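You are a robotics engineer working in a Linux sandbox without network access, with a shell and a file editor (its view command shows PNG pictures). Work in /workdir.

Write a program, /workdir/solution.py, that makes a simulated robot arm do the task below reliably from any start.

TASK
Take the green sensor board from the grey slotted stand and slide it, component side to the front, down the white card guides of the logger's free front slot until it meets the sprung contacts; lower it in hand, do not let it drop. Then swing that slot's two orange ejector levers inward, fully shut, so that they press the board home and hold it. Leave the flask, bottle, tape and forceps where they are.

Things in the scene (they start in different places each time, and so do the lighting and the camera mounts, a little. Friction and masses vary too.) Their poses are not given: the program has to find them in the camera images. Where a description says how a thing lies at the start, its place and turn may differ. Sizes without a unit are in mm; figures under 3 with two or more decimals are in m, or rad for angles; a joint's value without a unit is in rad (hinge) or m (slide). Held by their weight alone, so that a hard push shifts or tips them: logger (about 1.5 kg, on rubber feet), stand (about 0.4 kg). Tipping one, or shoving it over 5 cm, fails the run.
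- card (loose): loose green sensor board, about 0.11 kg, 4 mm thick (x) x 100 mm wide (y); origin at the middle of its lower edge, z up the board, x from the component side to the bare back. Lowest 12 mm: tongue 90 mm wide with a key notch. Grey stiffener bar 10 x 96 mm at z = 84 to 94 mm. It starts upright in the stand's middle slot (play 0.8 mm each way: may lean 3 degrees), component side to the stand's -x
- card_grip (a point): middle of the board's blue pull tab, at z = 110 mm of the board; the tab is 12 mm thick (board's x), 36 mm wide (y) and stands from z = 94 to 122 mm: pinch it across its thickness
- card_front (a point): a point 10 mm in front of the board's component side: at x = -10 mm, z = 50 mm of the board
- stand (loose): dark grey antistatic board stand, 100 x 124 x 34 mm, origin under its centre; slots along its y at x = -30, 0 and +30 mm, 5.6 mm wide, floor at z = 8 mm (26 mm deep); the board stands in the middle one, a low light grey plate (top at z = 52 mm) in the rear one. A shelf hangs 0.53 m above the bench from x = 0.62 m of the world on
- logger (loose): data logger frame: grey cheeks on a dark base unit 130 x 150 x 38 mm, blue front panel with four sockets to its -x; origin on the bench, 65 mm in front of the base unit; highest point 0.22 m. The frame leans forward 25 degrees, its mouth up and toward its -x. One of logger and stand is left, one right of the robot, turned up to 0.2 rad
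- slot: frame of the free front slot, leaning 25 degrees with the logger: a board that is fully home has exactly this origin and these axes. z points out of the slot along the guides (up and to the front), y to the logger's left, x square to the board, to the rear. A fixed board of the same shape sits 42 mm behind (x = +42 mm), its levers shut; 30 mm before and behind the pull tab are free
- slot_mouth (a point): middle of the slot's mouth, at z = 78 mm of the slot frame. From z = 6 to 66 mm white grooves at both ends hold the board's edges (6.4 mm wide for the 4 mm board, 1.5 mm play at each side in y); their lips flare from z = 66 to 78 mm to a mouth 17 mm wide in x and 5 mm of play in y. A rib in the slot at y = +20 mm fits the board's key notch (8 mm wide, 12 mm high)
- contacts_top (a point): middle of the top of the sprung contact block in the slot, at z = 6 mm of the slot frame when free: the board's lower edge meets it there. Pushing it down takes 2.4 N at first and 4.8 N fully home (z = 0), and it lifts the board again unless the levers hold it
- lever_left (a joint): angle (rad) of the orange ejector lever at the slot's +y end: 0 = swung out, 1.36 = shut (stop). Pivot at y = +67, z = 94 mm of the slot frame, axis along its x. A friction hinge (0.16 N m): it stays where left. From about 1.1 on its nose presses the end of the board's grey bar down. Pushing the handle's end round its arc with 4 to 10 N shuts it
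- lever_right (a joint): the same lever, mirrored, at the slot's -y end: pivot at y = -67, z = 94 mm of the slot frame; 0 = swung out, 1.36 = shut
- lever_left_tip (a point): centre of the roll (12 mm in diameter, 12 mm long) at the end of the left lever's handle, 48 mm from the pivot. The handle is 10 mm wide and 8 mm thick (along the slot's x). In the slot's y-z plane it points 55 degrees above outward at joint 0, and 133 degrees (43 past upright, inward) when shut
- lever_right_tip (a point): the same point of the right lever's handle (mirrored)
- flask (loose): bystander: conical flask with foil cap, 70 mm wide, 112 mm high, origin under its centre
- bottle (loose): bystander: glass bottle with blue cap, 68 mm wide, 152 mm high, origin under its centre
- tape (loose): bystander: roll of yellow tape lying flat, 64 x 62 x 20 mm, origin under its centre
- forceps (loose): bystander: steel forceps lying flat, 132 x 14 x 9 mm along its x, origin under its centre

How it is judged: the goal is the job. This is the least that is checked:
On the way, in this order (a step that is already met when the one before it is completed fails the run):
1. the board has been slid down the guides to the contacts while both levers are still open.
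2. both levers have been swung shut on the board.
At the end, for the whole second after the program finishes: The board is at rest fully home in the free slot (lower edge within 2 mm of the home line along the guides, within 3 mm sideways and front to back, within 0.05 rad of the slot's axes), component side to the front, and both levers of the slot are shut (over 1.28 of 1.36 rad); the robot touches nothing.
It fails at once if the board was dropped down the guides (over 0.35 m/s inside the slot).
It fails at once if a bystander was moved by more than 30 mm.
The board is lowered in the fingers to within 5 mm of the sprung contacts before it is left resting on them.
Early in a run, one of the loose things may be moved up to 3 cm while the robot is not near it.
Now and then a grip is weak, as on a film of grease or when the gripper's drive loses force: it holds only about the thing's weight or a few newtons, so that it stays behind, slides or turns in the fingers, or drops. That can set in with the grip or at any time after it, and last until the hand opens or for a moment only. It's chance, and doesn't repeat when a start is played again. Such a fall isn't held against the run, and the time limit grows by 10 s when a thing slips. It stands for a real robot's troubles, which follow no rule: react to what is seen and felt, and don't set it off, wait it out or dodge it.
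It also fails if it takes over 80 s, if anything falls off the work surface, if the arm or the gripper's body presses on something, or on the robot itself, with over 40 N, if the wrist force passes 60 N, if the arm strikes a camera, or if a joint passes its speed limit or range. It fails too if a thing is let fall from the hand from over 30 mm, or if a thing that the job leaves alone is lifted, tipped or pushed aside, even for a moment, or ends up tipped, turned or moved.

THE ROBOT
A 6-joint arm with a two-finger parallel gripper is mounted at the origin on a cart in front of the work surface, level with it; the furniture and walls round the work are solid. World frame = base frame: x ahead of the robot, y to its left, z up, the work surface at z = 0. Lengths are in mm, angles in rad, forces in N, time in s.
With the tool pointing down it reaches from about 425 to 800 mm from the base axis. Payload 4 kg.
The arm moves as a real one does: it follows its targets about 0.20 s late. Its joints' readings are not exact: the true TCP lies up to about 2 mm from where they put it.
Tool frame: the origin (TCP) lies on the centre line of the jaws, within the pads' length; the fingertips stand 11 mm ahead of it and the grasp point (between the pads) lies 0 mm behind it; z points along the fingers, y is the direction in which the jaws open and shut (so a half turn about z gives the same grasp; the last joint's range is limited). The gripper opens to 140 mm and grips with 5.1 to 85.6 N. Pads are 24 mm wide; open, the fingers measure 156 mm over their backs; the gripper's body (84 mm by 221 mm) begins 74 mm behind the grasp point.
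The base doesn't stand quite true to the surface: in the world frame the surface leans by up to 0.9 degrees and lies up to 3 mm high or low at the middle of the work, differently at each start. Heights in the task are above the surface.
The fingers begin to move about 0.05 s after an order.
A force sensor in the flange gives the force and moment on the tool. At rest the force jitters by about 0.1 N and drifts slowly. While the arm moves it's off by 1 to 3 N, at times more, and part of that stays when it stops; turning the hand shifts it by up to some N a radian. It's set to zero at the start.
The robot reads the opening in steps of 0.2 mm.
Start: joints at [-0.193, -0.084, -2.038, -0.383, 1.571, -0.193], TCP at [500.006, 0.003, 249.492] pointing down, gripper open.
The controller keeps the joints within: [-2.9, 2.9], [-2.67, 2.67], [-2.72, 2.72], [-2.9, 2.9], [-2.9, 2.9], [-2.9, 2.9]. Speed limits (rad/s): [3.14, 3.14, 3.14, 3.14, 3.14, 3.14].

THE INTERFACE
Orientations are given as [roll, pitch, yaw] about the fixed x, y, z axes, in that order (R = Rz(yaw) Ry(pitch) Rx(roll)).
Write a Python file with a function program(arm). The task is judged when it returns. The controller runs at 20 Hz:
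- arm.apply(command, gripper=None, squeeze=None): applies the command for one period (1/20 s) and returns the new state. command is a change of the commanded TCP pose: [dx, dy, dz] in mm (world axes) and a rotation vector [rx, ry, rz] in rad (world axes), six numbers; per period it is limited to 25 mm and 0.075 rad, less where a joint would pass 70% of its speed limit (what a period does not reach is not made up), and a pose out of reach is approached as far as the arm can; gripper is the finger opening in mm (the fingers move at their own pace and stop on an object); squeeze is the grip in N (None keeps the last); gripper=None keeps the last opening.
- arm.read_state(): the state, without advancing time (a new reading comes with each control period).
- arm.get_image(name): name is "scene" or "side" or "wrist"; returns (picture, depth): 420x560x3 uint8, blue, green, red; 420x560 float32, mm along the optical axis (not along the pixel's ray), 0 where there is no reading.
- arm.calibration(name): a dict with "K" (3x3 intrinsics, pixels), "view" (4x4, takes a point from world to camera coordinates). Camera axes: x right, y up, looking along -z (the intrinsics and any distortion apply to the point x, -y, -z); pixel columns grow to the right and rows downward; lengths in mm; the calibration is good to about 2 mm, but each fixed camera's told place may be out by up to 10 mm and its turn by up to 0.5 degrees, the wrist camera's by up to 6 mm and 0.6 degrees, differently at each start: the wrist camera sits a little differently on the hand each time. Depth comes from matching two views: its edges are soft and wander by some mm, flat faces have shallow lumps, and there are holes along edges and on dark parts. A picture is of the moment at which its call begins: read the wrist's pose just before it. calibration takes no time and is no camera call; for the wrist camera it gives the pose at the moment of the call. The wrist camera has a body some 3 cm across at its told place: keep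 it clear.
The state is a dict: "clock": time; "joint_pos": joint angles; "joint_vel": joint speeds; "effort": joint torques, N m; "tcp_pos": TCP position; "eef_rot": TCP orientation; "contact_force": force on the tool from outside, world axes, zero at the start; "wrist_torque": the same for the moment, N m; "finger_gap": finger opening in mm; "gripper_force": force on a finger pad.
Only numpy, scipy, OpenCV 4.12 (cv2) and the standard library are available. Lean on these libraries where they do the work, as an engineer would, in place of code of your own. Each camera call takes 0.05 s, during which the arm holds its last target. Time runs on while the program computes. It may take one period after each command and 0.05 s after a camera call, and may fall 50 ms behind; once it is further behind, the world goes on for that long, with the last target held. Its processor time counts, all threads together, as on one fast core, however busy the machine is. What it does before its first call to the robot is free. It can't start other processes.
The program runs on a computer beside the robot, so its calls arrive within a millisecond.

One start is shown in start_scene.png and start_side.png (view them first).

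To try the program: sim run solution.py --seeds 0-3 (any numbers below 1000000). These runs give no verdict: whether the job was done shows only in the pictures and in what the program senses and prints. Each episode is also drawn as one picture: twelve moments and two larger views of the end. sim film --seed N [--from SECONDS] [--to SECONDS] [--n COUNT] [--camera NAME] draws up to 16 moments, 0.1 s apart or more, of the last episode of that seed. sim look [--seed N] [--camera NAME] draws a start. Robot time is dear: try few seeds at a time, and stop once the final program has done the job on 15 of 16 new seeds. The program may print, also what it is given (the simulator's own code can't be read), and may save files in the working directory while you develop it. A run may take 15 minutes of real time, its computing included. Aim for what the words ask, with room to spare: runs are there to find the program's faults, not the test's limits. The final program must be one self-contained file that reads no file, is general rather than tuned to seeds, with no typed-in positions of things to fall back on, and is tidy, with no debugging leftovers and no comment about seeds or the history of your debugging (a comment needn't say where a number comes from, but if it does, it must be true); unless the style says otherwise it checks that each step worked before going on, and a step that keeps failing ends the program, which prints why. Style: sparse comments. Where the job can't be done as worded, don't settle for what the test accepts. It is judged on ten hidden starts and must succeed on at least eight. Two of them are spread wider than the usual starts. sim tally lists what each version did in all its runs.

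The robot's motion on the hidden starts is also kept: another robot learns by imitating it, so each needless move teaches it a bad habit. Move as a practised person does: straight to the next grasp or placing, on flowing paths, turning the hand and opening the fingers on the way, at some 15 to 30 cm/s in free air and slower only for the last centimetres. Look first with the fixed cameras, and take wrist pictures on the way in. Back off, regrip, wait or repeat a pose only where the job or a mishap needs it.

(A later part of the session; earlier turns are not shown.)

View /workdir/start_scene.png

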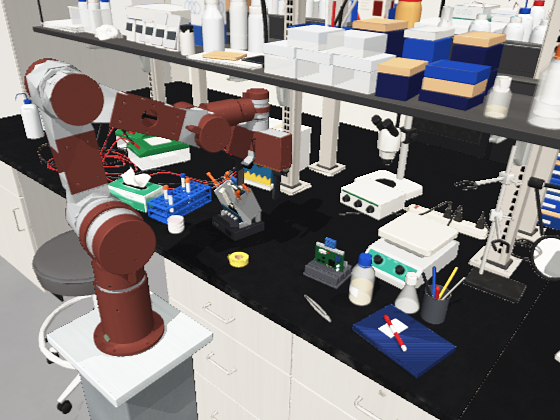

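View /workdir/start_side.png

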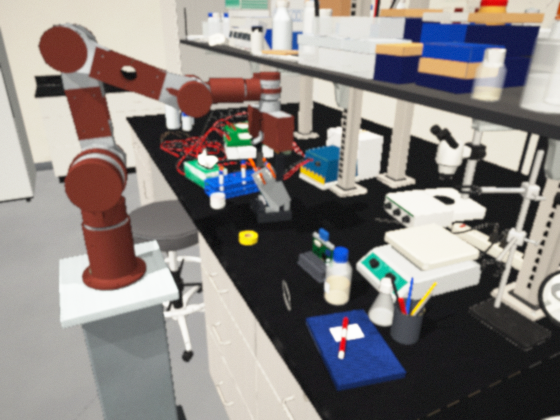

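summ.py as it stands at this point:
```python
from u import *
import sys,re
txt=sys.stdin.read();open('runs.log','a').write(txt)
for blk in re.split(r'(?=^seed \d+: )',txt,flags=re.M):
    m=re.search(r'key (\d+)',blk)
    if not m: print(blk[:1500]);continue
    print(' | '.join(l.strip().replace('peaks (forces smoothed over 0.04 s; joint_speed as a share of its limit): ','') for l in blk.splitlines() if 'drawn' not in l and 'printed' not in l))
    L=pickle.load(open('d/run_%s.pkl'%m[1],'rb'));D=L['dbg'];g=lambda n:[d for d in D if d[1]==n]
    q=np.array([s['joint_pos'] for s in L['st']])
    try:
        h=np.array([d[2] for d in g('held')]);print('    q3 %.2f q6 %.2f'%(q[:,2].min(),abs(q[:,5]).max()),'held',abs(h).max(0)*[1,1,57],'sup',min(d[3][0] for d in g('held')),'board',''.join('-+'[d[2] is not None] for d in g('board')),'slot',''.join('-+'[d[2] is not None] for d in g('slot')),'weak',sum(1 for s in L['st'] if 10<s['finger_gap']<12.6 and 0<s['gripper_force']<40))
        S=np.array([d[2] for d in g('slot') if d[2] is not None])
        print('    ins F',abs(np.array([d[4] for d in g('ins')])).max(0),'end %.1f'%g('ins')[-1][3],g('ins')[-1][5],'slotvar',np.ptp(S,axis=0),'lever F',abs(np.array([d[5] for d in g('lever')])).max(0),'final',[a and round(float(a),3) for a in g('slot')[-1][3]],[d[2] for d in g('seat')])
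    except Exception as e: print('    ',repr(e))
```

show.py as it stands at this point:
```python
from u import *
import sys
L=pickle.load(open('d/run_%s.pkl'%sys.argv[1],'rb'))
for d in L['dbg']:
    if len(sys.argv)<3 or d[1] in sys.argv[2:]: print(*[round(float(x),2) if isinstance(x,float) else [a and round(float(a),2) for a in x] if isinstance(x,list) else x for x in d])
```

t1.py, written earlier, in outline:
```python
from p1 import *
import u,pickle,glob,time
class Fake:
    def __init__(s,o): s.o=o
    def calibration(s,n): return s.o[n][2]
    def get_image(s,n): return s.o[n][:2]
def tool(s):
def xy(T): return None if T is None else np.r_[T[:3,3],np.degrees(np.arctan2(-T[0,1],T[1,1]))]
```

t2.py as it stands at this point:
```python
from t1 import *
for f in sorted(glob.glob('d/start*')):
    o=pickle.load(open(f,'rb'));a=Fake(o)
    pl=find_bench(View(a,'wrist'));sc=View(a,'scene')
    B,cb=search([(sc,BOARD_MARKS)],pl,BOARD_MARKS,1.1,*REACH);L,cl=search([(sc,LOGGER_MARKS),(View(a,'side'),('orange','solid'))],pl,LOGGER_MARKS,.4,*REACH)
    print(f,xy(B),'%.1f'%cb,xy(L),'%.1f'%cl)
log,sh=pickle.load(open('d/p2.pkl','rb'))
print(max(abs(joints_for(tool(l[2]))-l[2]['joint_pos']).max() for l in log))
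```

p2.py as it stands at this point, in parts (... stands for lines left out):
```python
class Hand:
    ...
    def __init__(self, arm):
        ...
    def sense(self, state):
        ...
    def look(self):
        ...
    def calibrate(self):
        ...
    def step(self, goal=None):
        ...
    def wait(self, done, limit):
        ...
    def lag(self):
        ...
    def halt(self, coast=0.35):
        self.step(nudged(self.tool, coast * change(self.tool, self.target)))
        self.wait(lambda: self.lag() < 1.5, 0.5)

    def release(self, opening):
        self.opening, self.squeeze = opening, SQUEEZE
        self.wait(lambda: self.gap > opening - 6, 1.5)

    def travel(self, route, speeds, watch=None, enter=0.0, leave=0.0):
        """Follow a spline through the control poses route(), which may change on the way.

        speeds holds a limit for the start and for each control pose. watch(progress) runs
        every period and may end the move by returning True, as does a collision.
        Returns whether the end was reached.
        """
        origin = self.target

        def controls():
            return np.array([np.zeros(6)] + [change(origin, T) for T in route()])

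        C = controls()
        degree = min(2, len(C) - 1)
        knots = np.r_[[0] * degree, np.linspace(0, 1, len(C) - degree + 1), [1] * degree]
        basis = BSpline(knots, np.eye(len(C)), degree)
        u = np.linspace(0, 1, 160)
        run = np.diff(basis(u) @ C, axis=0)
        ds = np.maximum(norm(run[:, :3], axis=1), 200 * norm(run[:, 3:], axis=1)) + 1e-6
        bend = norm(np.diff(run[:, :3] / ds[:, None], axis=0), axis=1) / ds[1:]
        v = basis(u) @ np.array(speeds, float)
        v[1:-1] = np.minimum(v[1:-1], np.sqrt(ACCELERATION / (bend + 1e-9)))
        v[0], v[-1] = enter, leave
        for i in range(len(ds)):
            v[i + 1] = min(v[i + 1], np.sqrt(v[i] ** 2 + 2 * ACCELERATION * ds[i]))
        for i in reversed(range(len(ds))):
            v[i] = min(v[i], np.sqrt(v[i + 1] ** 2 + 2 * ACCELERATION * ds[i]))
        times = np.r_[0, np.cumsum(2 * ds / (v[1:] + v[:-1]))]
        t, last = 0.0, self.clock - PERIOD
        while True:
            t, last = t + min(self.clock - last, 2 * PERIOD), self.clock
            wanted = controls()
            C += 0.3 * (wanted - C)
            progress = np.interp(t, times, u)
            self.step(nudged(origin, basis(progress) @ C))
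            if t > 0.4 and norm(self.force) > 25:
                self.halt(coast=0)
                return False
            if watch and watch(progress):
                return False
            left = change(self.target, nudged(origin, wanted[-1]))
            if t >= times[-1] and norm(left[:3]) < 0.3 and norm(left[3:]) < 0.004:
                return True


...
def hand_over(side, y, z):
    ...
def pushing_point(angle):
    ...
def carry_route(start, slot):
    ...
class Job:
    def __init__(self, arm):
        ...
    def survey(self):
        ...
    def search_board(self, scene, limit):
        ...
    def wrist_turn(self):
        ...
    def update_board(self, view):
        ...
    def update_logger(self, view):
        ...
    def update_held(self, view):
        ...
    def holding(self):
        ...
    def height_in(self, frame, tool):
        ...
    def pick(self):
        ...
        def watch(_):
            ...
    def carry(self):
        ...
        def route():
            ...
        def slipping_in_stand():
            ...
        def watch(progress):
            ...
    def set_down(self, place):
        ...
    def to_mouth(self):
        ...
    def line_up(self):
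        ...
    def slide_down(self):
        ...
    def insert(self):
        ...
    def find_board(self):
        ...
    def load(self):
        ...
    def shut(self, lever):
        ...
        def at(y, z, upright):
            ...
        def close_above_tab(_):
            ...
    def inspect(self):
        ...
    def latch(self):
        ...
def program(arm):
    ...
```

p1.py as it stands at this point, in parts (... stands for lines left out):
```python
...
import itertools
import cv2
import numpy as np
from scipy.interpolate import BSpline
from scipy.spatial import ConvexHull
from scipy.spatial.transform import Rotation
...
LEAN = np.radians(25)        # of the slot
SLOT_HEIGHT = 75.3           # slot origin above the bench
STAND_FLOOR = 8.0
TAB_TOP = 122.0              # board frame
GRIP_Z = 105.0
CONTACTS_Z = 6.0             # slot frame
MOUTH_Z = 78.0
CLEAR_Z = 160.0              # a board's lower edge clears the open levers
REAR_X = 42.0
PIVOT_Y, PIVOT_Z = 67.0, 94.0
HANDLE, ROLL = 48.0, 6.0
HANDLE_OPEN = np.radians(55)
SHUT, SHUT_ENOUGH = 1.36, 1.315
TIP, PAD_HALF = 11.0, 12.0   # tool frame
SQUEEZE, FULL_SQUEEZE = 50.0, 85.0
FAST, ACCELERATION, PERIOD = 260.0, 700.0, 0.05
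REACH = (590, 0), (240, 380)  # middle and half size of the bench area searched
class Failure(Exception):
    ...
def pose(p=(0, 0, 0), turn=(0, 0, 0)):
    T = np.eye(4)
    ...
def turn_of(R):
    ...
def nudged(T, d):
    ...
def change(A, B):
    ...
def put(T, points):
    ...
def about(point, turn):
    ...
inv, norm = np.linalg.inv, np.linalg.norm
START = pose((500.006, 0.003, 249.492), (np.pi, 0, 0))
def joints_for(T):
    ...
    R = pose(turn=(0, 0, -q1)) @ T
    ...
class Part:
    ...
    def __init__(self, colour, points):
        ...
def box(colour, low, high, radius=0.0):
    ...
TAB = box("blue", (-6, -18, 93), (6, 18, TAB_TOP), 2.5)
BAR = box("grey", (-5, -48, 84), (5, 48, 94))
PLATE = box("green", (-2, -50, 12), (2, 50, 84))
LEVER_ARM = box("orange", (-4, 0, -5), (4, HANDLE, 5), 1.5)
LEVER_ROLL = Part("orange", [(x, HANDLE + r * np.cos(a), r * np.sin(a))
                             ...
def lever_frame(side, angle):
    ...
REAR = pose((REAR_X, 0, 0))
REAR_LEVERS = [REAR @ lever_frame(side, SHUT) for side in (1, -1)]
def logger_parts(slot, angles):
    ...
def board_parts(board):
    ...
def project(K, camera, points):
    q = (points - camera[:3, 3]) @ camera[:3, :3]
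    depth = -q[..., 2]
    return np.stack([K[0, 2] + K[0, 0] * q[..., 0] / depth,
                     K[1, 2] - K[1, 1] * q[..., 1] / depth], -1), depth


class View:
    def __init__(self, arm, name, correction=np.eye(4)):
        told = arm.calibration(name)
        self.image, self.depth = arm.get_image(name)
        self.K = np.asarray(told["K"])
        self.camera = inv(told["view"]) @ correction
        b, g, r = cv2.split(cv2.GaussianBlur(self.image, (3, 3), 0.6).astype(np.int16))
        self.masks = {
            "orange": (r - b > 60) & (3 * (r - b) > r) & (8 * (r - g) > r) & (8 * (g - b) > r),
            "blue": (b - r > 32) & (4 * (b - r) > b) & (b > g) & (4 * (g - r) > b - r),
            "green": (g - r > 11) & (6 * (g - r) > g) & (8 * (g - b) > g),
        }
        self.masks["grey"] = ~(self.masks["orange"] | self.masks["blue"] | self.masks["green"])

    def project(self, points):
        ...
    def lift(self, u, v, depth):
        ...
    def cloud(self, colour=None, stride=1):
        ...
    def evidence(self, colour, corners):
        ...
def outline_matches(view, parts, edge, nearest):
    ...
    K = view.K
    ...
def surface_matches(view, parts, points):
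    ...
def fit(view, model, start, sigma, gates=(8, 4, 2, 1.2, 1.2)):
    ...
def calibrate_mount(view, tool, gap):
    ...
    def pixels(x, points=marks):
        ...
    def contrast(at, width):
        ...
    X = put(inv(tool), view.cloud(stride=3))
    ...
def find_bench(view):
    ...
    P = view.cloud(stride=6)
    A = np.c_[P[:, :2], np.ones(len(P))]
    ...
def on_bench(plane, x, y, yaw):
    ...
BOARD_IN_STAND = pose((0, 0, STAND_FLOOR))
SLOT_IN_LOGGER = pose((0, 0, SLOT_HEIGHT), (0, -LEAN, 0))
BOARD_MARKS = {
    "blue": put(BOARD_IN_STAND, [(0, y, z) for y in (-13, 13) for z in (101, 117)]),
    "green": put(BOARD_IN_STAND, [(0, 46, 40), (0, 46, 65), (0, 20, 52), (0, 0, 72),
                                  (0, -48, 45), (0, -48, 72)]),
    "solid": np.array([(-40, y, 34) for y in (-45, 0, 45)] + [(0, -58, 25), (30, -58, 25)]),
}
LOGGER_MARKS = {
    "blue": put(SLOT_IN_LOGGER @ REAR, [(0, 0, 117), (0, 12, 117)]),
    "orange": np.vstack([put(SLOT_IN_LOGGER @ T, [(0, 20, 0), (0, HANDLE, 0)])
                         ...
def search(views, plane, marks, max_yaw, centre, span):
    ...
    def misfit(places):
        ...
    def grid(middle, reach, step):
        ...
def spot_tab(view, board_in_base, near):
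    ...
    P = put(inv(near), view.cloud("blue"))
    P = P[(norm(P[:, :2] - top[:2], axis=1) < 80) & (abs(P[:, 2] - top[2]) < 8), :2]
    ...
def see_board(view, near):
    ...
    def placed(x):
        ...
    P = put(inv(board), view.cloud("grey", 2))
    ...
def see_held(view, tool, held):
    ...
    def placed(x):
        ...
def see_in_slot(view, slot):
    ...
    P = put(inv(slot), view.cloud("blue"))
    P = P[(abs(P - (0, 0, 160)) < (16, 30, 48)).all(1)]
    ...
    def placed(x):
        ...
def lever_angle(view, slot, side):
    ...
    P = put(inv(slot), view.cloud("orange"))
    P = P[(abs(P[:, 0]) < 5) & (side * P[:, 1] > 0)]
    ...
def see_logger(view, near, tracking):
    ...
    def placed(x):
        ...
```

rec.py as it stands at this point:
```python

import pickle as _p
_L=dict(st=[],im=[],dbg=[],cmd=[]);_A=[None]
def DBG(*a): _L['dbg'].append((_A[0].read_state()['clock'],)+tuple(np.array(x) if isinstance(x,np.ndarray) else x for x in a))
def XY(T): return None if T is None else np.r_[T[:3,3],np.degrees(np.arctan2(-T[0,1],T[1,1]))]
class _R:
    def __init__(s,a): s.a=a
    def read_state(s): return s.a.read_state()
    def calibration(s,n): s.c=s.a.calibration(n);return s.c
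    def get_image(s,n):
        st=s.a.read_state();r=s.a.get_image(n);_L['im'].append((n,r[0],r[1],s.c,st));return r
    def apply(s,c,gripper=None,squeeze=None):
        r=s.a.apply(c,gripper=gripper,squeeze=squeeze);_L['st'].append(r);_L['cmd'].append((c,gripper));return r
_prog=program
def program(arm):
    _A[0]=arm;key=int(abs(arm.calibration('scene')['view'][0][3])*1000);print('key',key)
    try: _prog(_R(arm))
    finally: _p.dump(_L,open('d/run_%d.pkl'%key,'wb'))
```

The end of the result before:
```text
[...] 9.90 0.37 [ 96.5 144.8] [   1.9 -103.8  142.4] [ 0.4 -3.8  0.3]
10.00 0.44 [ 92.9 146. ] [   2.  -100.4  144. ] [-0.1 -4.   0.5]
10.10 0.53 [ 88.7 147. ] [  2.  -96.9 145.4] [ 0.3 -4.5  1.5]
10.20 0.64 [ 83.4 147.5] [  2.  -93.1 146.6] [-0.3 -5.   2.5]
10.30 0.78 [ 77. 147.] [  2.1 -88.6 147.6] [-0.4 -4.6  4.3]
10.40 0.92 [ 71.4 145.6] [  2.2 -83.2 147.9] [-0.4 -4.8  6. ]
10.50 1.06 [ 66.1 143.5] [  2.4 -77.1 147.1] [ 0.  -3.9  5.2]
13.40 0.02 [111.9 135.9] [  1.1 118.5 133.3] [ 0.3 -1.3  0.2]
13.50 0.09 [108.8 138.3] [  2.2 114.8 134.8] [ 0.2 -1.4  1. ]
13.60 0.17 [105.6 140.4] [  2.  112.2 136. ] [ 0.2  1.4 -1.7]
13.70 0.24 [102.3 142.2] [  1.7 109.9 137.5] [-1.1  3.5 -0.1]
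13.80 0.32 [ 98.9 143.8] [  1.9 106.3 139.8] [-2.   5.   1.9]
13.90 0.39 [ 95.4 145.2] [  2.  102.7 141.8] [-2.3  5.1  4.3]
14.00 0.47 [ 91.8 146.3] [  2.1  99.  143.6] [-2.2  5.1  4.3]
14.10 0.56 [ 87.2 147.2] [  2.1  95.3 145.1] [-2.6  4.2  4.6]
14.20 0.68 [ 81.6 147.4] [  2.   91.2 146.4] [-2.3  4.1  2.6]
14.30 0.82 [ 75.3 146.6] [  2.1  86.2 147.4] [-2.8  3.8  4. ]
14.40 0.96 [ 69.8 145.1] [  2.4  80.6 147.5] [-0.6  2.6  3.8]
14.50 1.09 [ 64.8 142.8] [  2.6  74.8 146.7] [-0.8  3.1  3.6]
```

```bash
cd /workdir; cat p1.py p2.py | grep -v 'DBG(' > solution.py; grep -n "XY\|DBG\|seed\|open(" solution.py; python3 -c "import solution"; awk 'length>105' solution.py; wc -l solution.py; sed -n 1,35p solution.py; grep -n -A7 "def travel" solution.py
sim run solution.py --seeds 2000-2007 | grep -v "drawn\|printed" | sed 's/peaks.*: {/{/'
```

```text
927 solution.py
"""Move the sensor board from its stand into the logger's free slot and shut both levers.

Lengths are in mm, angles in rad, forces in N. Poses are 4x4 matrices.
"""
import itertools

import cv2
import numpy as np
from scipy.interpolate import BSpline
from scipy.spatial import ConvexHull
from scipy.spatial.transform import Rotation

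cv2.setNumThreads(1)

LEAN = np.radians(25)        # of the slot
SLOT_HEIGHT = 75.3           # slot origin above the bench
STAND_FLOOR = 8.0
TAB_TOP = 122.0              # board frame
GRIP_Z = 105.0
CONTACTS_Z = 6.0             # slot frame
MOUTH_Z = 78.0
CLEAR_Z = 160.0              # a board's lower edge clears the open levers
REAR_X = 42.0
PIVOT_Y, PIVOT_Z = 67.0, 94.0
HANDLE, ROLL = 48.0, 6.0
HANDLE_OPEN = np.radians(55)
SHUT, SHUT_ENOUGH = 1.36, 1.315
TIP, PAD_HALF = 11.0, 12.0   # tool frame
SQUEEZE, FULL_SQUEEZE = 50.0, 85.0
FAST, ACCELERATION, PERIOD = 260.0, 700.0, 0.05
REACH = (590, 0), (240, 380)  # middle and half size of the bench area searched


class Failure(Exception):
    pass
545:    def travel(self, route, speeds, watch=None, enter=0.0, leave=0.0):
546-        """Follow a spline through the control poses route(), which may change on the way.
547-
548-        speeds holds a limit for the start and for each control pose. watch(progress) runs
549-        every period and may end the move by returning True, as does a collision.
550-        Returns whether the end was reached.
551-        """
552-        origin = self.target
seed 2000: ran (18.75 s)
  {'wrist_N': 19.7, 'joint_speed': 0.48}
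    Mishap: the grip gave while lifting.
    Stopped: the board and both levers cannot be made out in the slot.
seed 2001: ran (17.2 s)
  {'wrist_N': 18.25, 'joint_speed': 0.47}
    Levers at 1.35 and 1.35 rad, board -0.5 mm from home.
    Done.
seed 2002: ran (17.05 s)
  {'wrist_N': 17.99, 'joint_speed': 0.56}
    Levers at 1.36 and 1.36 rad, board -0.1 mm from home.
    Done.
seed 2003: ran (17.45 s)
  {'wrist_N': 19.28, 'joint_speed': 0.56}
    Levers at 1.36 and 1.36 rad, board -0.6 mm from home.
    Done.
seed 2004: ran (17.35 s)
  {'wrist_N': 21.76, 'joint_speed': 0.46}
    Levers at 1.36 and 1.36 rad, board -0.3 mm from home.
    Done.
seed 2005: ran (17.55 s)
  {'wrist_N': 17.83, 'joint_speed': 0.57}
    Levers at 1.36 and 1.36 rad, board -0.4 mm from home.
    Done.
seed 2006: ran (17.15 s)
  {'wrist_N': 16.74, 'joint_speed': 0.54}
    Levers at 1.36 and 1.36 rad, board -0.3 mm from home.
    Done.
seed 2007: ran (17.2 s)
  {'wrist_N': 20.39, 'joint_speed': 0.56}
    Levers at 1.36 and 1.36 rad, board -0.2 mm from home.
    Done.
8 run
```

```bash
cd /workdir; cp $(ls -t pics/film_*_2000.png | head -1) b.png; sim run dev.py --seeds 2000 | python3 summ.py; k=$(ls -t d | head -1 | tr -dc 0-9); python3 show.py $k slot seat; cat > v2.py <<E
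from t1 import *
L=pickle.load(open('d/run_$k.pkl','rb'));rows=[]
for e in (L['im'][-3],L['im'][-1]):
    v=View(Fake({'w':e[1:4]}),'w');m=np.dstack([v.masks[c] for c in ('blue','green','orange')]).astype(np.uint8)*255
    rows+=[cv2.resize(x[:300,150:390],None,fx=1.8,fy=1.8) for x in (v.image,m)]
cv2.imwrite('a.png',np.hstack(rows))
E
python3 v2.py
```

View /workdir/b.png

View /workdir/a.png

```text

seed 2000: ran (17.81 s, 0.06 s of it while the program computed) | {'wrist_N': 18.76, 'joint_speed': 0.48} | key 367989 | Stopped: the board and both levers cannot be made out in the slot. | 1 run
    q3 -2.55 q6 1.67 held [1.69 1.08 0.47] sup 119.0 board ++-+++ slot -++++++ weak 0
    ins F [0.7  0.67 2.29] end 5.8 [0. 0.] slotvar [0.54 0.4  0.49 0.31] lever F [ 3.07  6.54 15.94] final [None, 1.364] [array([ 0.21,  0.48, -0.07]), array([ 0.04,  0.62, -0.14]), array([ 0.48,  0.93, -0.18])]
4.65 slot None None
5.0 slot [ 562.84 -131.49   79.51   -0.06] [None, None]
5.35 slot [ 563.32 -131.32   79.53   -0.05] [None, 0.17]
5.7 slot [ 563.32 -131.4    79.54   -0.11] [None, 0.17]
15.9 slot [ 562.85 -131.61   79.05    0.2 ] [None, 1.37]
15.9 seat [ 0.21  0.48 -0.07] [162.   0.]
16.25 slot [ 562.81 -131.72   79.05    0.13] [None, 1.37]
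16.25 seat [ 0.04  0.62 -0.14] [133.   0.]
16.45 slot [ 562.79 -131.62   79.1     0.16] [None, 1.36]
16.45 seat [ 0.48  0.93 -0.18] [124.   0.]
```

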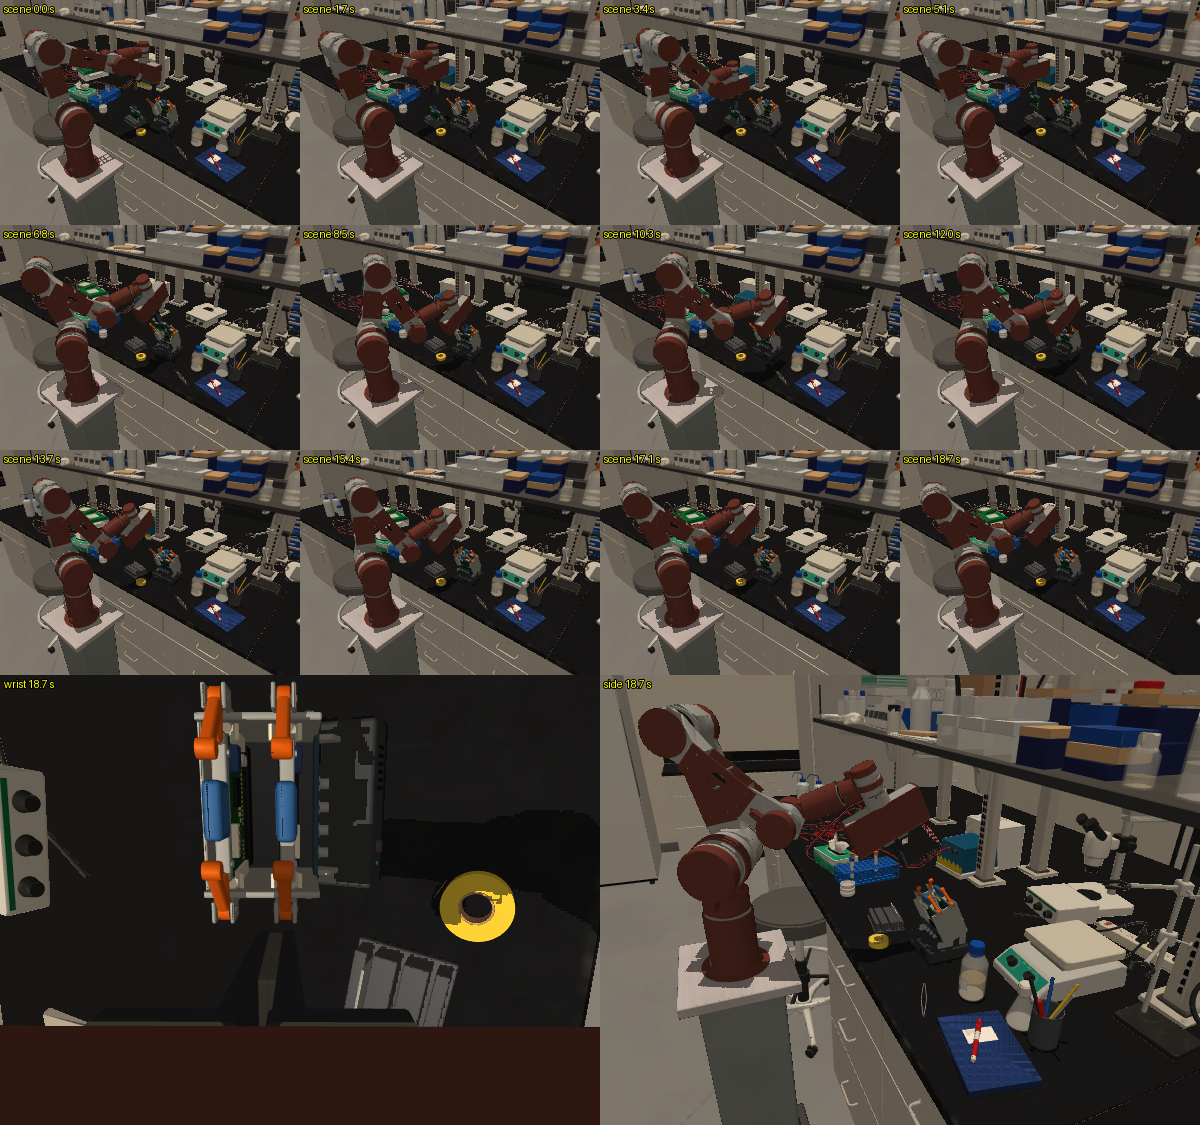

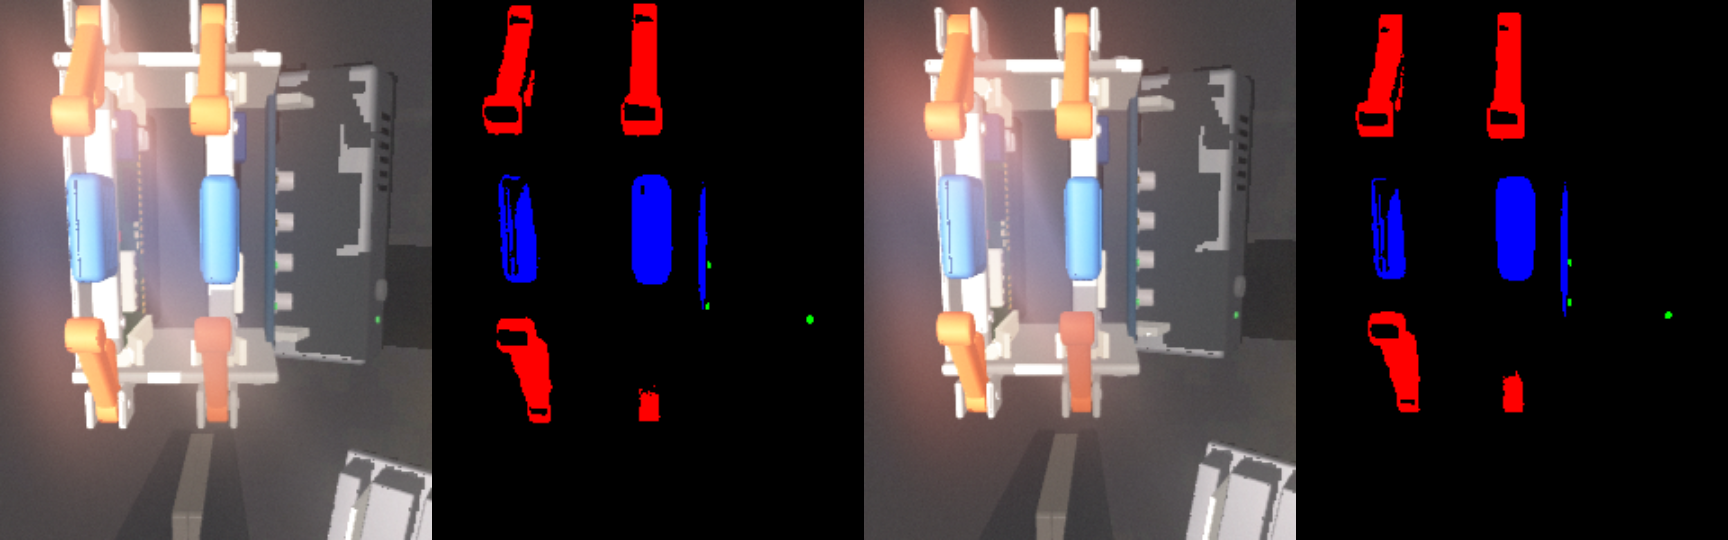

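```bash
cd /workdir; cp solution.py old.py; python3 - <<'E'
def rep(s,a,b):
    assert a in s,a
    return s.replace(a,b)
s=open('p1.py').read()
s=rep(s,"class View:",'''def without_glare(image):
    """Take off the veil that bright parts spread over their surroundings."""
    darkest = cv2.GaussianBlur(cv2.erode(image[::2, ::2], np.ones((25, 25))), (0, 0), 5)
    veil = cv2.resize(cv2.subtract(darkest, (45, 45, 45, 0)), image.shape[1::-1])
    return cv2.divide(cv2.subtract(image, veil), 255 - veil, scale=255)


class View:''')
s=rep(s,"        b, g, r = cv2.split(cv2.GaussianBlur(self.image,",'''        clear = without_glare(self.image) if name == "wrist" else self.image
        b, g, r = cv2.split(cv2.GaussianBlur(clear,''')
s=rep(s,"(8 * (r - g) > r) & (8 * (g - b) > r)","(11 * (r - g) > r) & (11 * (g - b) > r)")
s=rep(s,"(4 * (b - r) > b)","(5 * (b - r) > b)")
open('p1.py','w').write(s)
s=open('p2.py').read()
s=rep(s,"enter=0.0, ","");s=rep(s,"= enter, leave","= 0, leave")
open('p2.py','w').write(s)
E
cat p1.py p2.py | grep -v 'DBG(' > solution.py; cat p1.py p2.py rec.py > dev.py
cat > rp.py <<'E'
import old,solution,pickle,glob,numpy as np,time
from t1 import Fake,tool
np.set_printoptions(precision=1,suppress=True)
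for f in sorted(glob.glob('d/run_*')):
    L=pickle.load(open(f,'rb'));D=L['dbg'];out=[]
    sl=[d for d in D if d[1]=='slot' and d[2] is not None][-2][2];bd=[d for d in D if d[1]=='board' and d[2] is not None][-1][2]
    tb=[round(d[0],2) for d in D if d[1]=='board'];ts=[round(d[0],2) for d in D if d[1]=='slot'];th=[round(d[0],2) for d in D if d[1]=='held'][-7:]
    for m in (old,solution):
        w=m.View(Fake({'wrist':L['im'][0][1:4]}),'wrist');T=tool(L['im'][0][4]);M=m.calibrate_mount(w,T,140.39);corr=m.inv(w.camera)@T@M;w.camera=T@M;pl=m.find_bench(w)
        S=m.on_bench(pl,sl[0]+25,sl[1]-25,np.radians(sl[3])+.1)@m.SLOT_IN_LOGGER;B=m.on_bench(pl,bd[0]+25,bd[1]+25,0)@m.BOARD_IN_STAND
        H=m.inv(m.hand_over(1 if sl[1]>bd[1] else -1,0,105))
        es=[0];eb=[0];eh=[0];nl=0
        for e in L['im']:
            t=round(e[4]['clock']+.05,2)
            if e[0]!='wrist': continue
            v=m.View(Fake({'wrist':e[1:4]}),'wrist',corr)
            if t in ts:
                r=m.see_logger(v,S,False)
                if r: es.append(m.norm(r[0][:3,3]-sl[:3]));nl+=sum(a is not None for a in r[1])
            if t in tb:
                r=m.see_board(v,B)
                if r is not None: eb.append(m.norm(r[:3,3]-bd[:3]))
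            if t in th:
                r=m.see_held(v,v.camera@m.inv(M),H)
                if r is not None: eh.append(m.norm(r[:3,3]-H[:3,3]))
        out.append('slot %d %.1f lev %2d board %d %.1f held %d %.1f'%(len(es)-1,max(es),nl,len(eb)-1,max(eb),len(eh)-1,max(eh)))
    print(f[6:12],' || '.join(out))
E
OMP_NUM_THREADS=1 python3 rp.py; python3 t2.py | cut -c20-
```

```text
348959 slot 5 3.2 lev  6 board 4 1.8 held 7 1.0 || slot 5 3.7 lev  6 board 4 1.8 held 7 1.0
354907 slot 5 0.8 lev  6 board 4 0.8 held 7 1.1 || slot 5 0.8 lev  6 board 4 0.8 held 7 1.1
354940 slot 4 0.9 lev  5 board 4 0.9 held 7 1.1 || slot 4 0.8 lev  5 board 4 0.9 held 7 1.1
356177 slot 6 0.5 lev  7 board 5 1.7 held 7 0.8 || slot 6 0.8 lev  7 board 5 1.3 held 7 0.8
357883 slot 5 1.0 lev  6 board 3 1.3 held 7 1.1 || slot 5 1.0 lev  6 board 3 1.2 held 7 1.1
359020 slot 4 0.4 lev  5 board 4 0.8 held 7 3.0 || slot 4 0.4 lev  5 board 4 1.2 held 7 3.0
359481 slot 5 0.8 lev  7 board 5 0.6 held 7 1.0 || slot 5 0.8 lev  7 board 5 2.5 held 7 0.9
360269 slot 5 0.4 lev  6 board 5 3.1 held 7 1.0 || slot 5 0.4 lev  6 board 3 3.4 held 7 1.0
366136 slot 5 0.6 lev  6 board 0 0.0 held 7 18.2 || slot 5 0.6 lev  6 board 0 0.0 held 7 18.3
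366415 slot 2 0.7 lev  3 board 5 2.3 held 7 0.8 || slot 2 0.8 lev  3 board 5 2.1 held 7 0.9
366855 slot 6 1.0 lev  7 board 5 0.6 held 7 0.9 || slot 6 0.9 lev  7 board 5 0.7 held 7 0.9
367586 slot 3 0.3 lev  5 board 2 0.6 held 7 1.0 || slot 3 0.3 lev  5 board 2 0.5 held 7 1.0
367989 slot 5 0.8 lev  4 board 4 1.0 held 7 1.5 || slot 6 0.8 lev  8 board 4 1.6 held 7 1.6
369132 slot 5 1.2 lev  6 board 4 0.6 held 7 0.9 || slot 5 1.2 lev  6 board 4 0.5 held 7 0.9
370014 slot 5 0.7 lev  7 board 5 1.1 held 7 0.6 || slot 5 0.8 lev  7 board 5 1.2 held 7 0.6
371685 slot 4 0.7 lev  5 board 4 0.3 held 7 1.2 || slot 4 0.7 lev  5 board 4 0.3 held 7 1.2
372227 slot 2 0.3 lev  3 board 3 2.4 held 7 1.0 || slot 2 0.3 lev  3 board 3 2.7 held 7 1.0
373886 slot 5 0.5 lev  6 board 3 0.5 held 7 0.9 || slot 5 0.5 lev  6 board 2 2.7 held 7 1.0
374944 slot 5 0.7 lev  5 board 4 0.7 held 7 1.8 || slot 5 0.8 lev  5 board 4 0.8 held 7 1.9
374966 slot 5 0.5 lev  6 board 4 1.1 held 7 0.4 || slot 5 0.5 lev  6 board 4 1.1 held 7 0.4
375016 slot 6 0.8 lev  7 board 4 1.8 held 7 0.5 || slot 6 0.8 lev  7 board 4 1.7 held 7 0.5
378717 slot 4 0.6 lev  4 board 4 0.6 held 7 1.2 || slot 4 0.5 lev  4 board 4 0.5 held 7 1.0
379266 slot 5 1.0 lev  5 board 4 2.1 held 7 1.1 || slot 5 1.0 lev  5 board 4 1.0 held 7 1.1
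383149 slot 8 1.7 lev 10 board 4 1.0 held 0 0.0 || slot 8 1.5 lev 10 board 4 1.1 held 0 0.0
[442.   -80.    -6.04  34.38] 0.6 [530.   148.    -8.34   6.88] 0.9
[498.   244.     3.62  13.75] 0.7 [ 534.   -196.     -0.54    0.  ] 0.9
[ 486.   -104.      8.08   -6.88] 0.3 [598.   216.     9.01  -6.88] 1.9
[526.   100.     1.36 -13.75] 0.7 [ 622.   -128.      1.99    6.88] 0.4
[ 394.   -172.      3.69   13.75] 0.2 [582.   224.     8.04  -6.88] 1.7
[470.   196.     2.56  20.63] 0.4 [554.   -96.    -1.8   -6.88] 0.3
[562.   172.     9.05  34.38] 0.4 [ 618.   -136.      8.2    -6.87] 0.8
[ 458.   -124.     -0.09   -6.87] 0.8 [522.   172.     3.92 -13.75] 0.9
[446.   204.     1.24   0.  ] 0.3 [ 534.   -188.      1.45    6.88] 0.7
[ 418.   -160.      6.44  -27.5 ] 1.2 [550.   152.     1.51   0.  ] 1.5
[466.   180.     6.68  27.5 ] 0.9 [ 622.   -116.      7.68    0.  ] 0.3
[ 434.   -208.     -1.81  -20.63] 0.4 [566.   228.    -2.84  -6.88] 1.2
[ 526.   -200.     -2.62  -34.38] 0.6 [522.   208.     0.69  -6.88] 0.5
[462.   -36.     5.49  34.38] 1.1 [622.   120.     6.62  -0.  ] 2.1
[490.   172.     3.43 -27.5 ] 0.4 [642.   -36.     0.2   13.75] 1.3
[502.    48.     5.19  13.75] 0.4 [ 618.   -164.      2.56   -6.88] 0.4
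[402.   192.     5.2  -13.75] 0.2 [566.   -36.     4.03  -6.88] 0.5
[438.   -96.     2.62  -6.88] 0.2 [530.    84.     2.13  -6.88] 1.8
[ 510.   -204.     -4.01   13.75] 1.1 [594.    12.    -2.14 -13.75] 1.1
[ 494.   -236.      0.47    6.87] 0.4 [550.   176.     7.34  -6.88] 0.8
[502.   -88.     0.38 -13.75] 0.3 [614.   168.    -1.57   0.  ] 2.1
-15
```

```bash
cd /workdir; cat > rp2.py <<'E'
import solution as m,pickle,numpy as np,cv2
from t1 import Fake,tool
rows=[]
for k in (360269,373886,367586):
    L=pickle.load(open('d/run_%d.pkl'%k,'rb'));D=L['dbg']
    bd=[d for d in D if d[1]=='board' and d[2] is not None][-1][2];tb=[round(d[0],2) for d in D if d[1]=='board']
    w=m.View(Fake({'wrist':L['im'][0][1:4]}),'wrist');T=tool(L['im'][0][4]);M=m.calibrate_mount(w,T,140.39);corr=m.inv(w.camera)@T@M;w.camera=T@M;pl=m.find_bench(w)
    B=m.on_bench(pl,bd[0]+25,bd[1]+25,0);r=[]
    for e in L['im']:
        t=round(e[4]['clock']+.05,2)
        if e[0]=='wrist' and t in tb[-4:]:
            v=m.View(Fake({'wrist':e[1:4]}),'wrist',corr)
            P=m.put(m.inv(B),v.cloud('blue'));P=P[(m.norm(P[:,:2],axis=1)<80)&(abs(P[:,2]-130)<8),:2]
            print(k,t,len(P),len(P)>3 and np.sqrt(np.linalg.eigvalsh(np.cov(P.T))),m.spot_tab(v,m.BOARD_IN_STAND,B) is not None,m.see_board(v,B@m.BOARD_IN_STAND) is not None)
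            mk=np.dstack([v.masks[c] for c in ('blue','green','orange')]).astype(np.uint8)*255
            r+=[x[100:350,180:380] for x in (v.image,mk)]
    rows.append(np.hstack(r))
cv2.imwrite('a.png',np.vstack(rows))
E
python3 rp2.py
```

View /workdir/a.png

```text
360269 1.2 503 [3.12 8.14] True True
360269 1.65 734 [3.01 9.53] True True
360269 2.1 950 [3.15 7.65] False False
360269 4.35 1592 [3.43 7.47] False False
373886 0.95 0 False False False
373886 1.4 657 [3.35 9.77] True True
373886 1.85 664 [3.16 8.64] True True
373886 2.3 749 [3.23 6.  ] False False
367586 0.4 15 [0.34 5.51] False False
367586 0.75 0 False False False
367586 1.1 655 [3.19 9.45] True True
367586 1.55 1008 [3.1  9.48] True True
```

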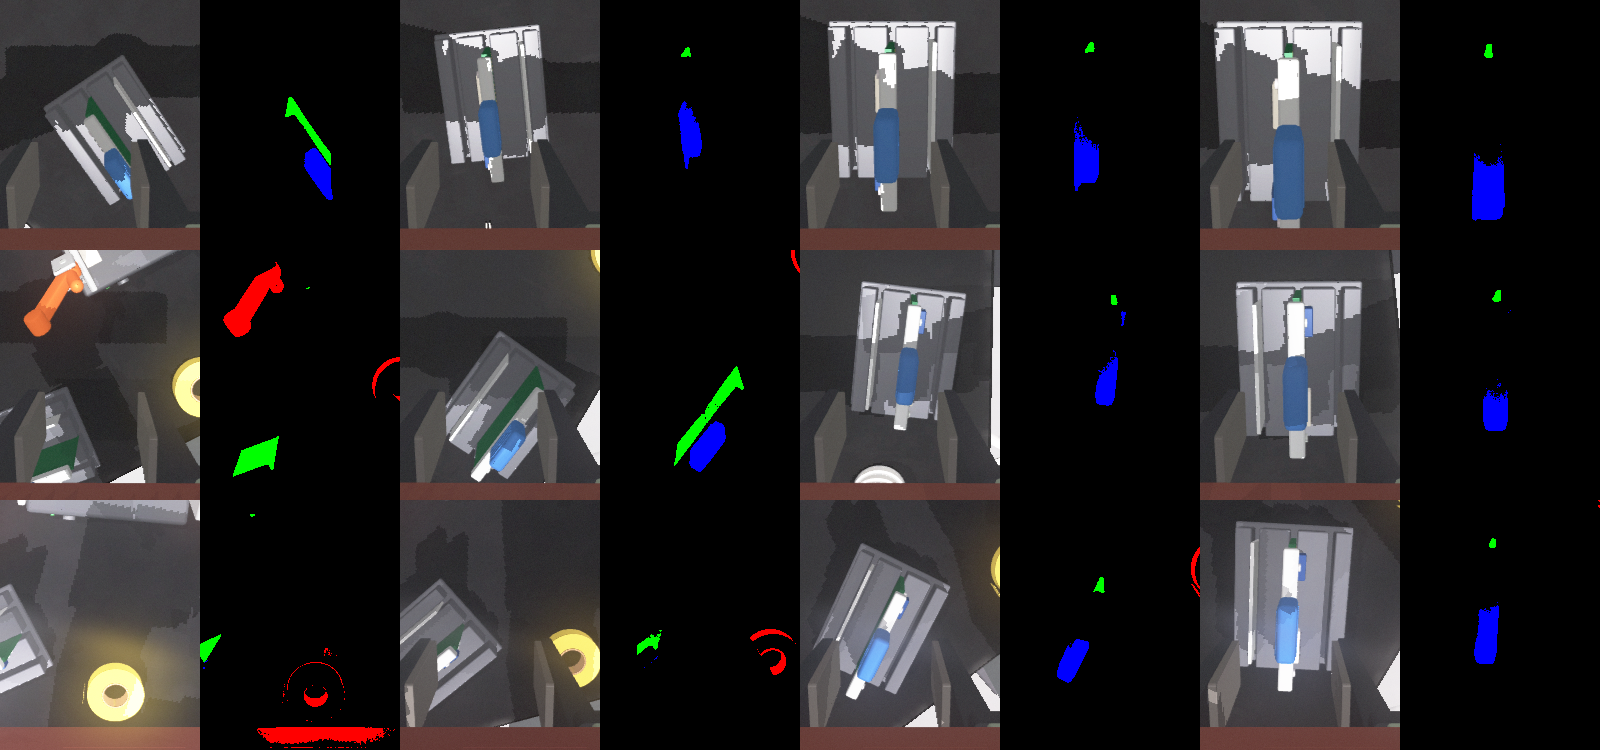

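```bash
cd /workdir; python3 - <<'E'
s=open('p1.py').read()
a=s.index("        clear = without_glare");b=s.index('        self.masks["grey"]')
s=s[:a]+'''        masks = colour_masks(self.image)
        if name == "wrist":
            masks |= colour_masks(without_glare(self.image))
        self.masks = dict(zip(("orange", "blue", "green"), masks), grey=~masks.any(0))
'''+s[s.index("\n",b)+1:]
s=s.replace("class View:",'''def colour_masks(image):
    b, g, r = cv2.split(cv2.GaussianBlur(image, (3, 3), 0.6).astype(np.int16))
    orange = (r - b > 60) & (3 * (r - b) > r) & (11 * (r - g) > r) & (9 * (g - b) > r)
    blue = (b - r > 32) & (5 * (b - r) > b) & (b > g) & (4 * (g - r) > b - r)
    green = (g - r > 11) & (6 * (g - r) > g) & (8 * (g - b) > g)
    return np.array([orange, blue, green])


class View:''')
open('p1.py','w').write(s)
E
cat p1.py p2.py | grep -v 'DBG(' > solution.py; cat p1.py p2.py rec.py > dev.py; OMP_NUM_THREADS=1 python3 rp.py
```

```text
348959 slot 5 3.2 lev  6 board 4 1.8 held 7 1.0 || slot 5 3.8 lev  6 board 4 1.8 held 7 1.0
354907 slot 5 0.8 lev  6 board 4 0.8 held 7 1.1 || slot 5 0.8 lev  6 board 4 0.6 held 7 1.1
354940 slot 4 0.9 lev  5 board 4 0.9 held 7 1.1 || slot 4 0.9 lev  5 board 4 0.8 held 7 1.1
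356177 slot 6 0.5 lev  7 board 5 1.7 held 7 0.8 || slot 6 0.8 lev  7 board 5 1.6 held 7 0.8
357883 slot 5 1.0 lev  6 board 3 1.3 held 7 1.1 || slot 5 1.0 lev  6 board 3 1.2 held 7 1.1
359020 slot 4 0.4 lev  5 board 4 0.8 held 7 3.0 || slot 4 0.5 lev  5 board 4 0.7 held 7 3.0
359481 slot 5 0.8 lev  7 board 5 0.6 held 7 1.0 || slot 5 0.8 lev  7 board 5 0.6 held 7 0.9
360269 slot 5 0.4 lev  6 board 5 3.1 held 7 1.0 || slot 5 0.4 lev  6 board 5 3.1 held 7 1.0
366136 slot 5 0.6 lev  6 board 0 0.0 held 7 18.2 || slot 5 0.7 lev  6 board 0 0.0 held 7 18.3
366415 slot 2 0.7 lev  3 board 5 2.3 held 7 0.8 || slot 2 0.8 lev  3 board 5 2.1 held 7 0.9
366855 slot 6 1.0 lev  7 board 5 0.6 held 7 0.9 || slot 6 1.0 lev  7 board 5 0.7 held 7 0.9
367586 slot 3 0.3 lev  5 board 2 0.6 held 7 1.0 || slot 3 0.3 lev  5 board 2 0.5 held 7 1.1
367989 slot 5 0.8 lev  4 board 4 1.0 held 7 1.5 || slot 6 0.8 lev  8 board 4 0.8 held 7 1.4
369132 slot 5 1.2 lev  6 board 4 0.6 held 7 0.9 || slot 5 1.2 lev  6 board 4 0.5 held 7 0.9
370014 slot 5 0.7 lev  7 board 5 1.1 held 7 0.6 || slot 5 0.8 lev  7 board 5 1.1 held 7 0.6
371685 slot 4 0.7 lev  5 board 4 0.3 held 7 1.2 || slot 4 0.7 lev  5 board 4 0.3 held 7 1.2
372227 slot 2 0.3 lev  3 board 3 2.4 held 7 1.0 || slot 2 0.3 lev  3 board 3 2.3 held 7 1.0
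373886 slot 5 0.5 lev  6 board 3 0.5 held 7 0.9 || slot 5 0.5 lev  6 board 3 0.5 held 7 1.0
374944 slot 5 0.7 lev  5 board 4 0.7 held 7 1.8 || slot 5 0.8 lev  5 board 4 0.7 held 7 1.8
374966 slot 5 0.5 lev  6 board 4 1.1 held 7 0.4 || slot 5 0.5 lev  6 board 4 1.1 held 7 0.4
375016 slot 6 0.8 lev  7 board 4 1.8 held 7 0.5 || slot 6 0.8 lev  7 board 4 1.7 held 7 0.5
378717 slot 4 0.6 lev  4 board 4 0.6 held 7 1.2 || slot 4 0.5 lev  4 board 4 0.6 held 7 1.0
379266 slot 5 1.0 lev  5 board 4 2.1 held 7 1.1 || slot 5 1.0 lev  5 board 4 1.9 held 7 1.1
383149 slot 8 1.7 lev 10 board 4 1.0 held 0 0.0 || slot 8 1.6 lev 10 board 4 1.0 held 0 0.0
```

```bash
cd /workdir; for r in 3000-3007 3008-3015; do sim run solution.py --seeds $r | grep -v "drawn\|printed" | sed 's/peaks.*: {/{/'; done
python3 - <<'E'
import glob,cv2,numpy as np
I=[]
for s in range(3000,3016):
    im=cv2.imread(sorted(glob.glob('pics/film_*_%d.png'%s))[-1])[675:]
    I.append(cv2.putText(cv2.resize(np.hstack([im[:340,150:430],im[60:400,780:1130]]),None,fx=.62,fy=.62,interpolation=cv2.INTER_AREA),str(s),(4,200),0,.6,(255,255,255),1))
cv2.imwrite('a.png',np.uint8(np.clip(1.5*np.vstack([np.hstack(I[i:i+4]) for i in range(0,16,4)]),0,255)))
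E
```

View /workdir/a.png

```text
seed 3000: ran (17.15 s)
  {'wrist_N': 19.2, 'joint_speed': 0.6}
    Levers at 1.36 and 1.36 rad, board -0.3 mm from home.
    Done.
seed 3001: ran (17.15 s)
  {'wrist_N': 19.01, 'joint_speed': 0.5}
    Levers at 1.36 and 1.36 rad, board -0.4 mm from home.
    Done.
seed 3002: ran (17.6 s)
  {'wrist_N': 19.05, 'joint_speed': 0.57}
    Levers at 1.36 and 1.36 rad, board -0.6 mm from home.
    Done.
seed 3003: ran (16.95 s)
  {'wrist_N': 17.64, 'joint_speed': 0.51}
    Levers at 1.35 and 1.36 rad, board -0.3 mm from home.
    Done.
seed 3004: ran (17.05 s)
  {'wrist_N': 17.74, 'joint_speed': 0.51}
    Levers at 1.36 and 1.36 rad, board -0.5 mm from home.
    Done.
seed 3005: ran (16.7 s)
  {'wrist_N': 17.26, 'joint_speed': 0.51}
    Levers at 1.36 and 1.36 rad, board -0.2 mm from home.
    Done.
seed 3006: ran (17.4 s)
  {'wrist_N': 17.54, 'joint_speed': 0.49}
    Levers at 1.36 and 1.36 rad, board -0.5 mm from home.
    Done.
seed 3007: ran (16.6 s)
  {'wrist_N': 18.0, 'joint_speed': 0.6}
    Levers at 1.36 and 1.36 rad, board -0.3 mm from home.
    Done.
8 run
seed 3008: ran (17.1 s)
  {'wrist_N': 17.03, 'joint_speed': 0.52}
    Levers at 1.36 and 1.36 rad, board -0.3 mm from home.
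    Done.
seed 3009: ran (16.8 s)
  {'wrist_N': 19.55, 'joint_speed': 0.54}
    Levers at 1.36 and 1.36 rad, board -0.2 mm from home.
    Done.
seed 3010: ran (17.2 s)
  {'wrist_N': 16.65, 'joint_speed': 0.5}
    Levers at 1.36 and 1.36 rad, board -0.1 mm from home.
    Done.
seed 3011: ran (17.8 s)
  {'wrist_N': 16.85, 'joint_speed': 0.58}
    Mishap: the grip gave while lifting.
    Levers at 1.37 and 1.36 rad, board 0.0 mm from home.
    Done.
seed 3012: ran (17.05 s)
  {'wrist_N': 17.73, 'joint_speed': 0.51}
    Levers at 1.36 and 1.36 rad, board -0.4 mm from home.
    Done.
seed 3013: ran (17.15 s)
  {'wrist_N': 17.98, 'joint_speed': 0.49}
    Levers at 1.36 and 1.34 rad, board -0.3 mm from home.
    Done.
seed 3014: ran (18.1 s)
  {'wrist_N': 20.43, 'joint_speed': 0.52}
    Mishap: the grip gave while lifting.
    Levers at 1.36 and 1.37 rad, board -0.3 mm from home.
    Done.
seed 3015: ran (17.4 s)
  {'wrist_N': 19.82, 'joint_speed': 0.46}
    Levers at 1.36 and 1.36 rad, board -0.3 mm from home.
    Done.
8 run
```

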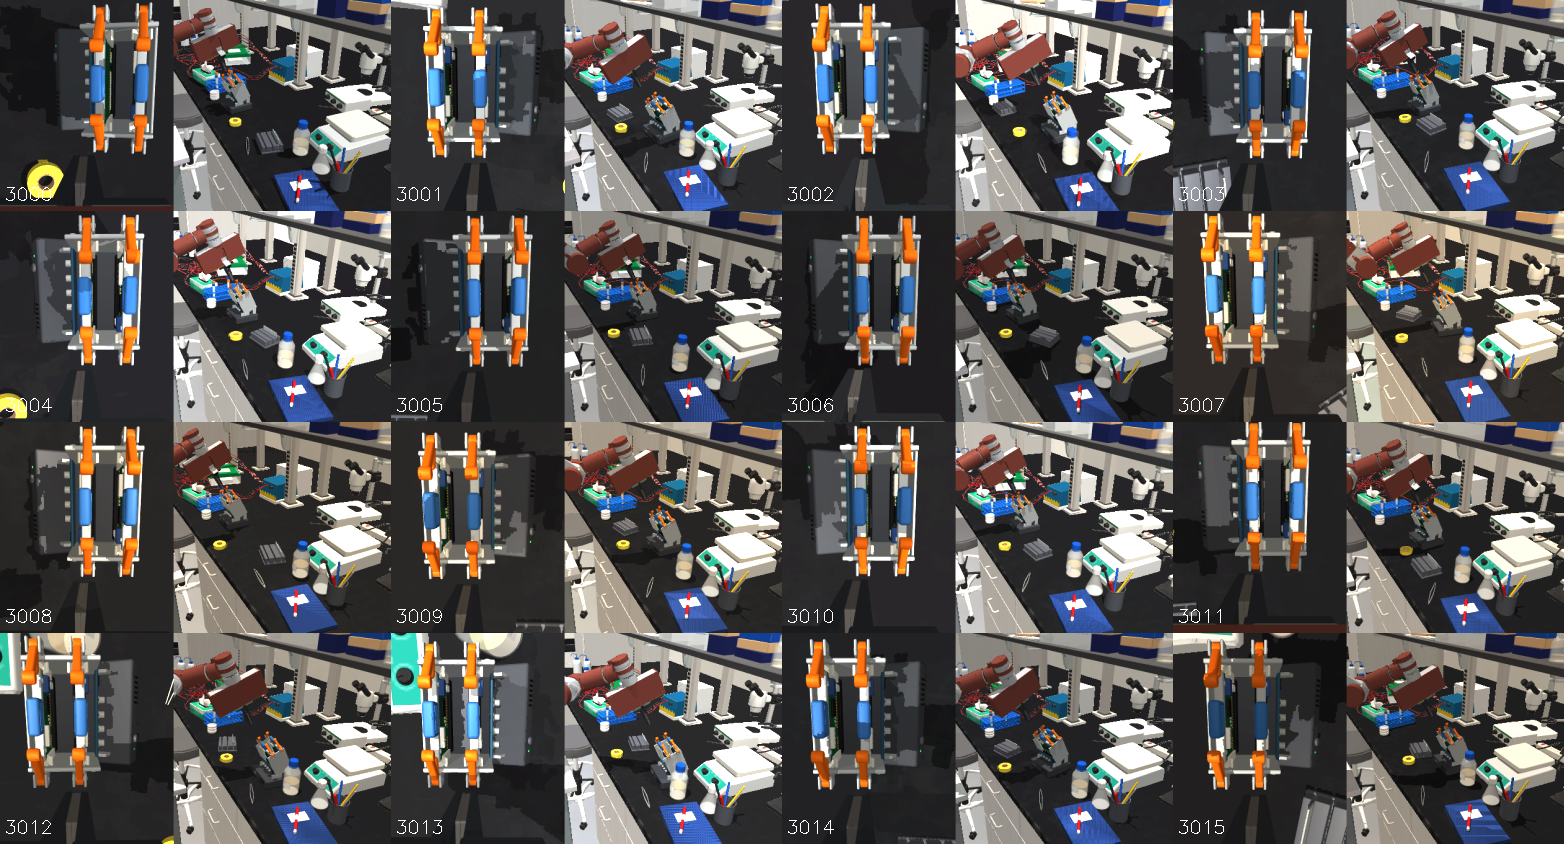

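```bash
cd /workdir; sim tally | tail -30; mkdir -p dev && mv d cal.py dev.py devi.py ims.py inj.py lv.py old.py p1.py p2.py probe*.py rec.py rp*.py show.py st.py summ.py t1.py t2.py u.py v.py v2.py a.png b.png runs.log dev/; rm -rf __pycache__; ls; grep -n "#" solution.py | grep -v -- "-----"; grep -c "DBG\|pickle" solution.py
```

```text
version 1, probe.py: 6 runs, on seeds 0-5; peak wrist force 0 N, highest fall 0 mm, largest shift of a thing to be left alone 0 mm
version 2, probe2.py: 1 runs, on seeds 3; peak wrist force 1 N, highest fall 0 mm, largest shift of a thing to be left alone 0 mm
version 3, probe.py: 16 runs, on seeds 6-21; peak wrist force 0 N, highest fall 0 mm, largest shift of a thing to be left alone 0 mm
version 4, dev.py: 1 runs, on seeds 3; peak wrist force 22 N, highest fall 0 mm, largest shift of a thing to be left alone 2 mm
version 5, dev.py: 8 runs, on seeds 6-13; peak wrist force 19 N, highest fall 0 mm, largest shift of a thing to be left alone 2 mm
version 6, devi.py: 5 runs, on seeds 2-5,20; peak wrist force 32 N, highest fall 16 mm, largest shift of a thing to be left alone 2 mm
version 7, dev.py: 10 runs, on seeds 100-109; peak wrist force 20 N, highest fall 0 mm, largest shift of a thing to be left alone 1 mm
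version 8, dev.py: 3 runs, on seeds 101,107,2000; peak wrist force 20 N, highest fall 0 mm, largest shift of a thing to be left alone 1 mm
version 9, solution.py: 8 runs, on seeds 2000-2007; peak wrist force 22 N, highest fall 0 mm, largest shift of a thing to be left alone 1 mm
version 10, solution.py as it stands: 16 runs, on seeds 3000-3015; peak wrist force 20 N, highest fall 0 mm, largest shift of a thing to be left alone 2 mm
dev
pics
solution.py
start_scene.png
start_side.png
15:LEAN = np.radians(25)        # of the slot
16:SLOT_HEIGHT = 75.3           # slot origin above the bench
18:TAB_TOP = 122.0              # board frame
20:CONTACTS_Z = 6.0             # slot frame
22:CLEAR_Z = 160.0              # a board's lower edge clears the open levers
28:TIP, PAD_HALF = 11.0, 12.0   # tool frame
31:REACH = (590, 0), (240, 380)  # middle and half size of the bench area searched
625:    # Tilting early keeps the wrist from the shelf, tilting late keeps the elbow from its limit.
640:        self.side = 1                    # the end of the board that the camera is over
870:        # Close to the base the elbow's limit calls for a more upright hand.
0
```

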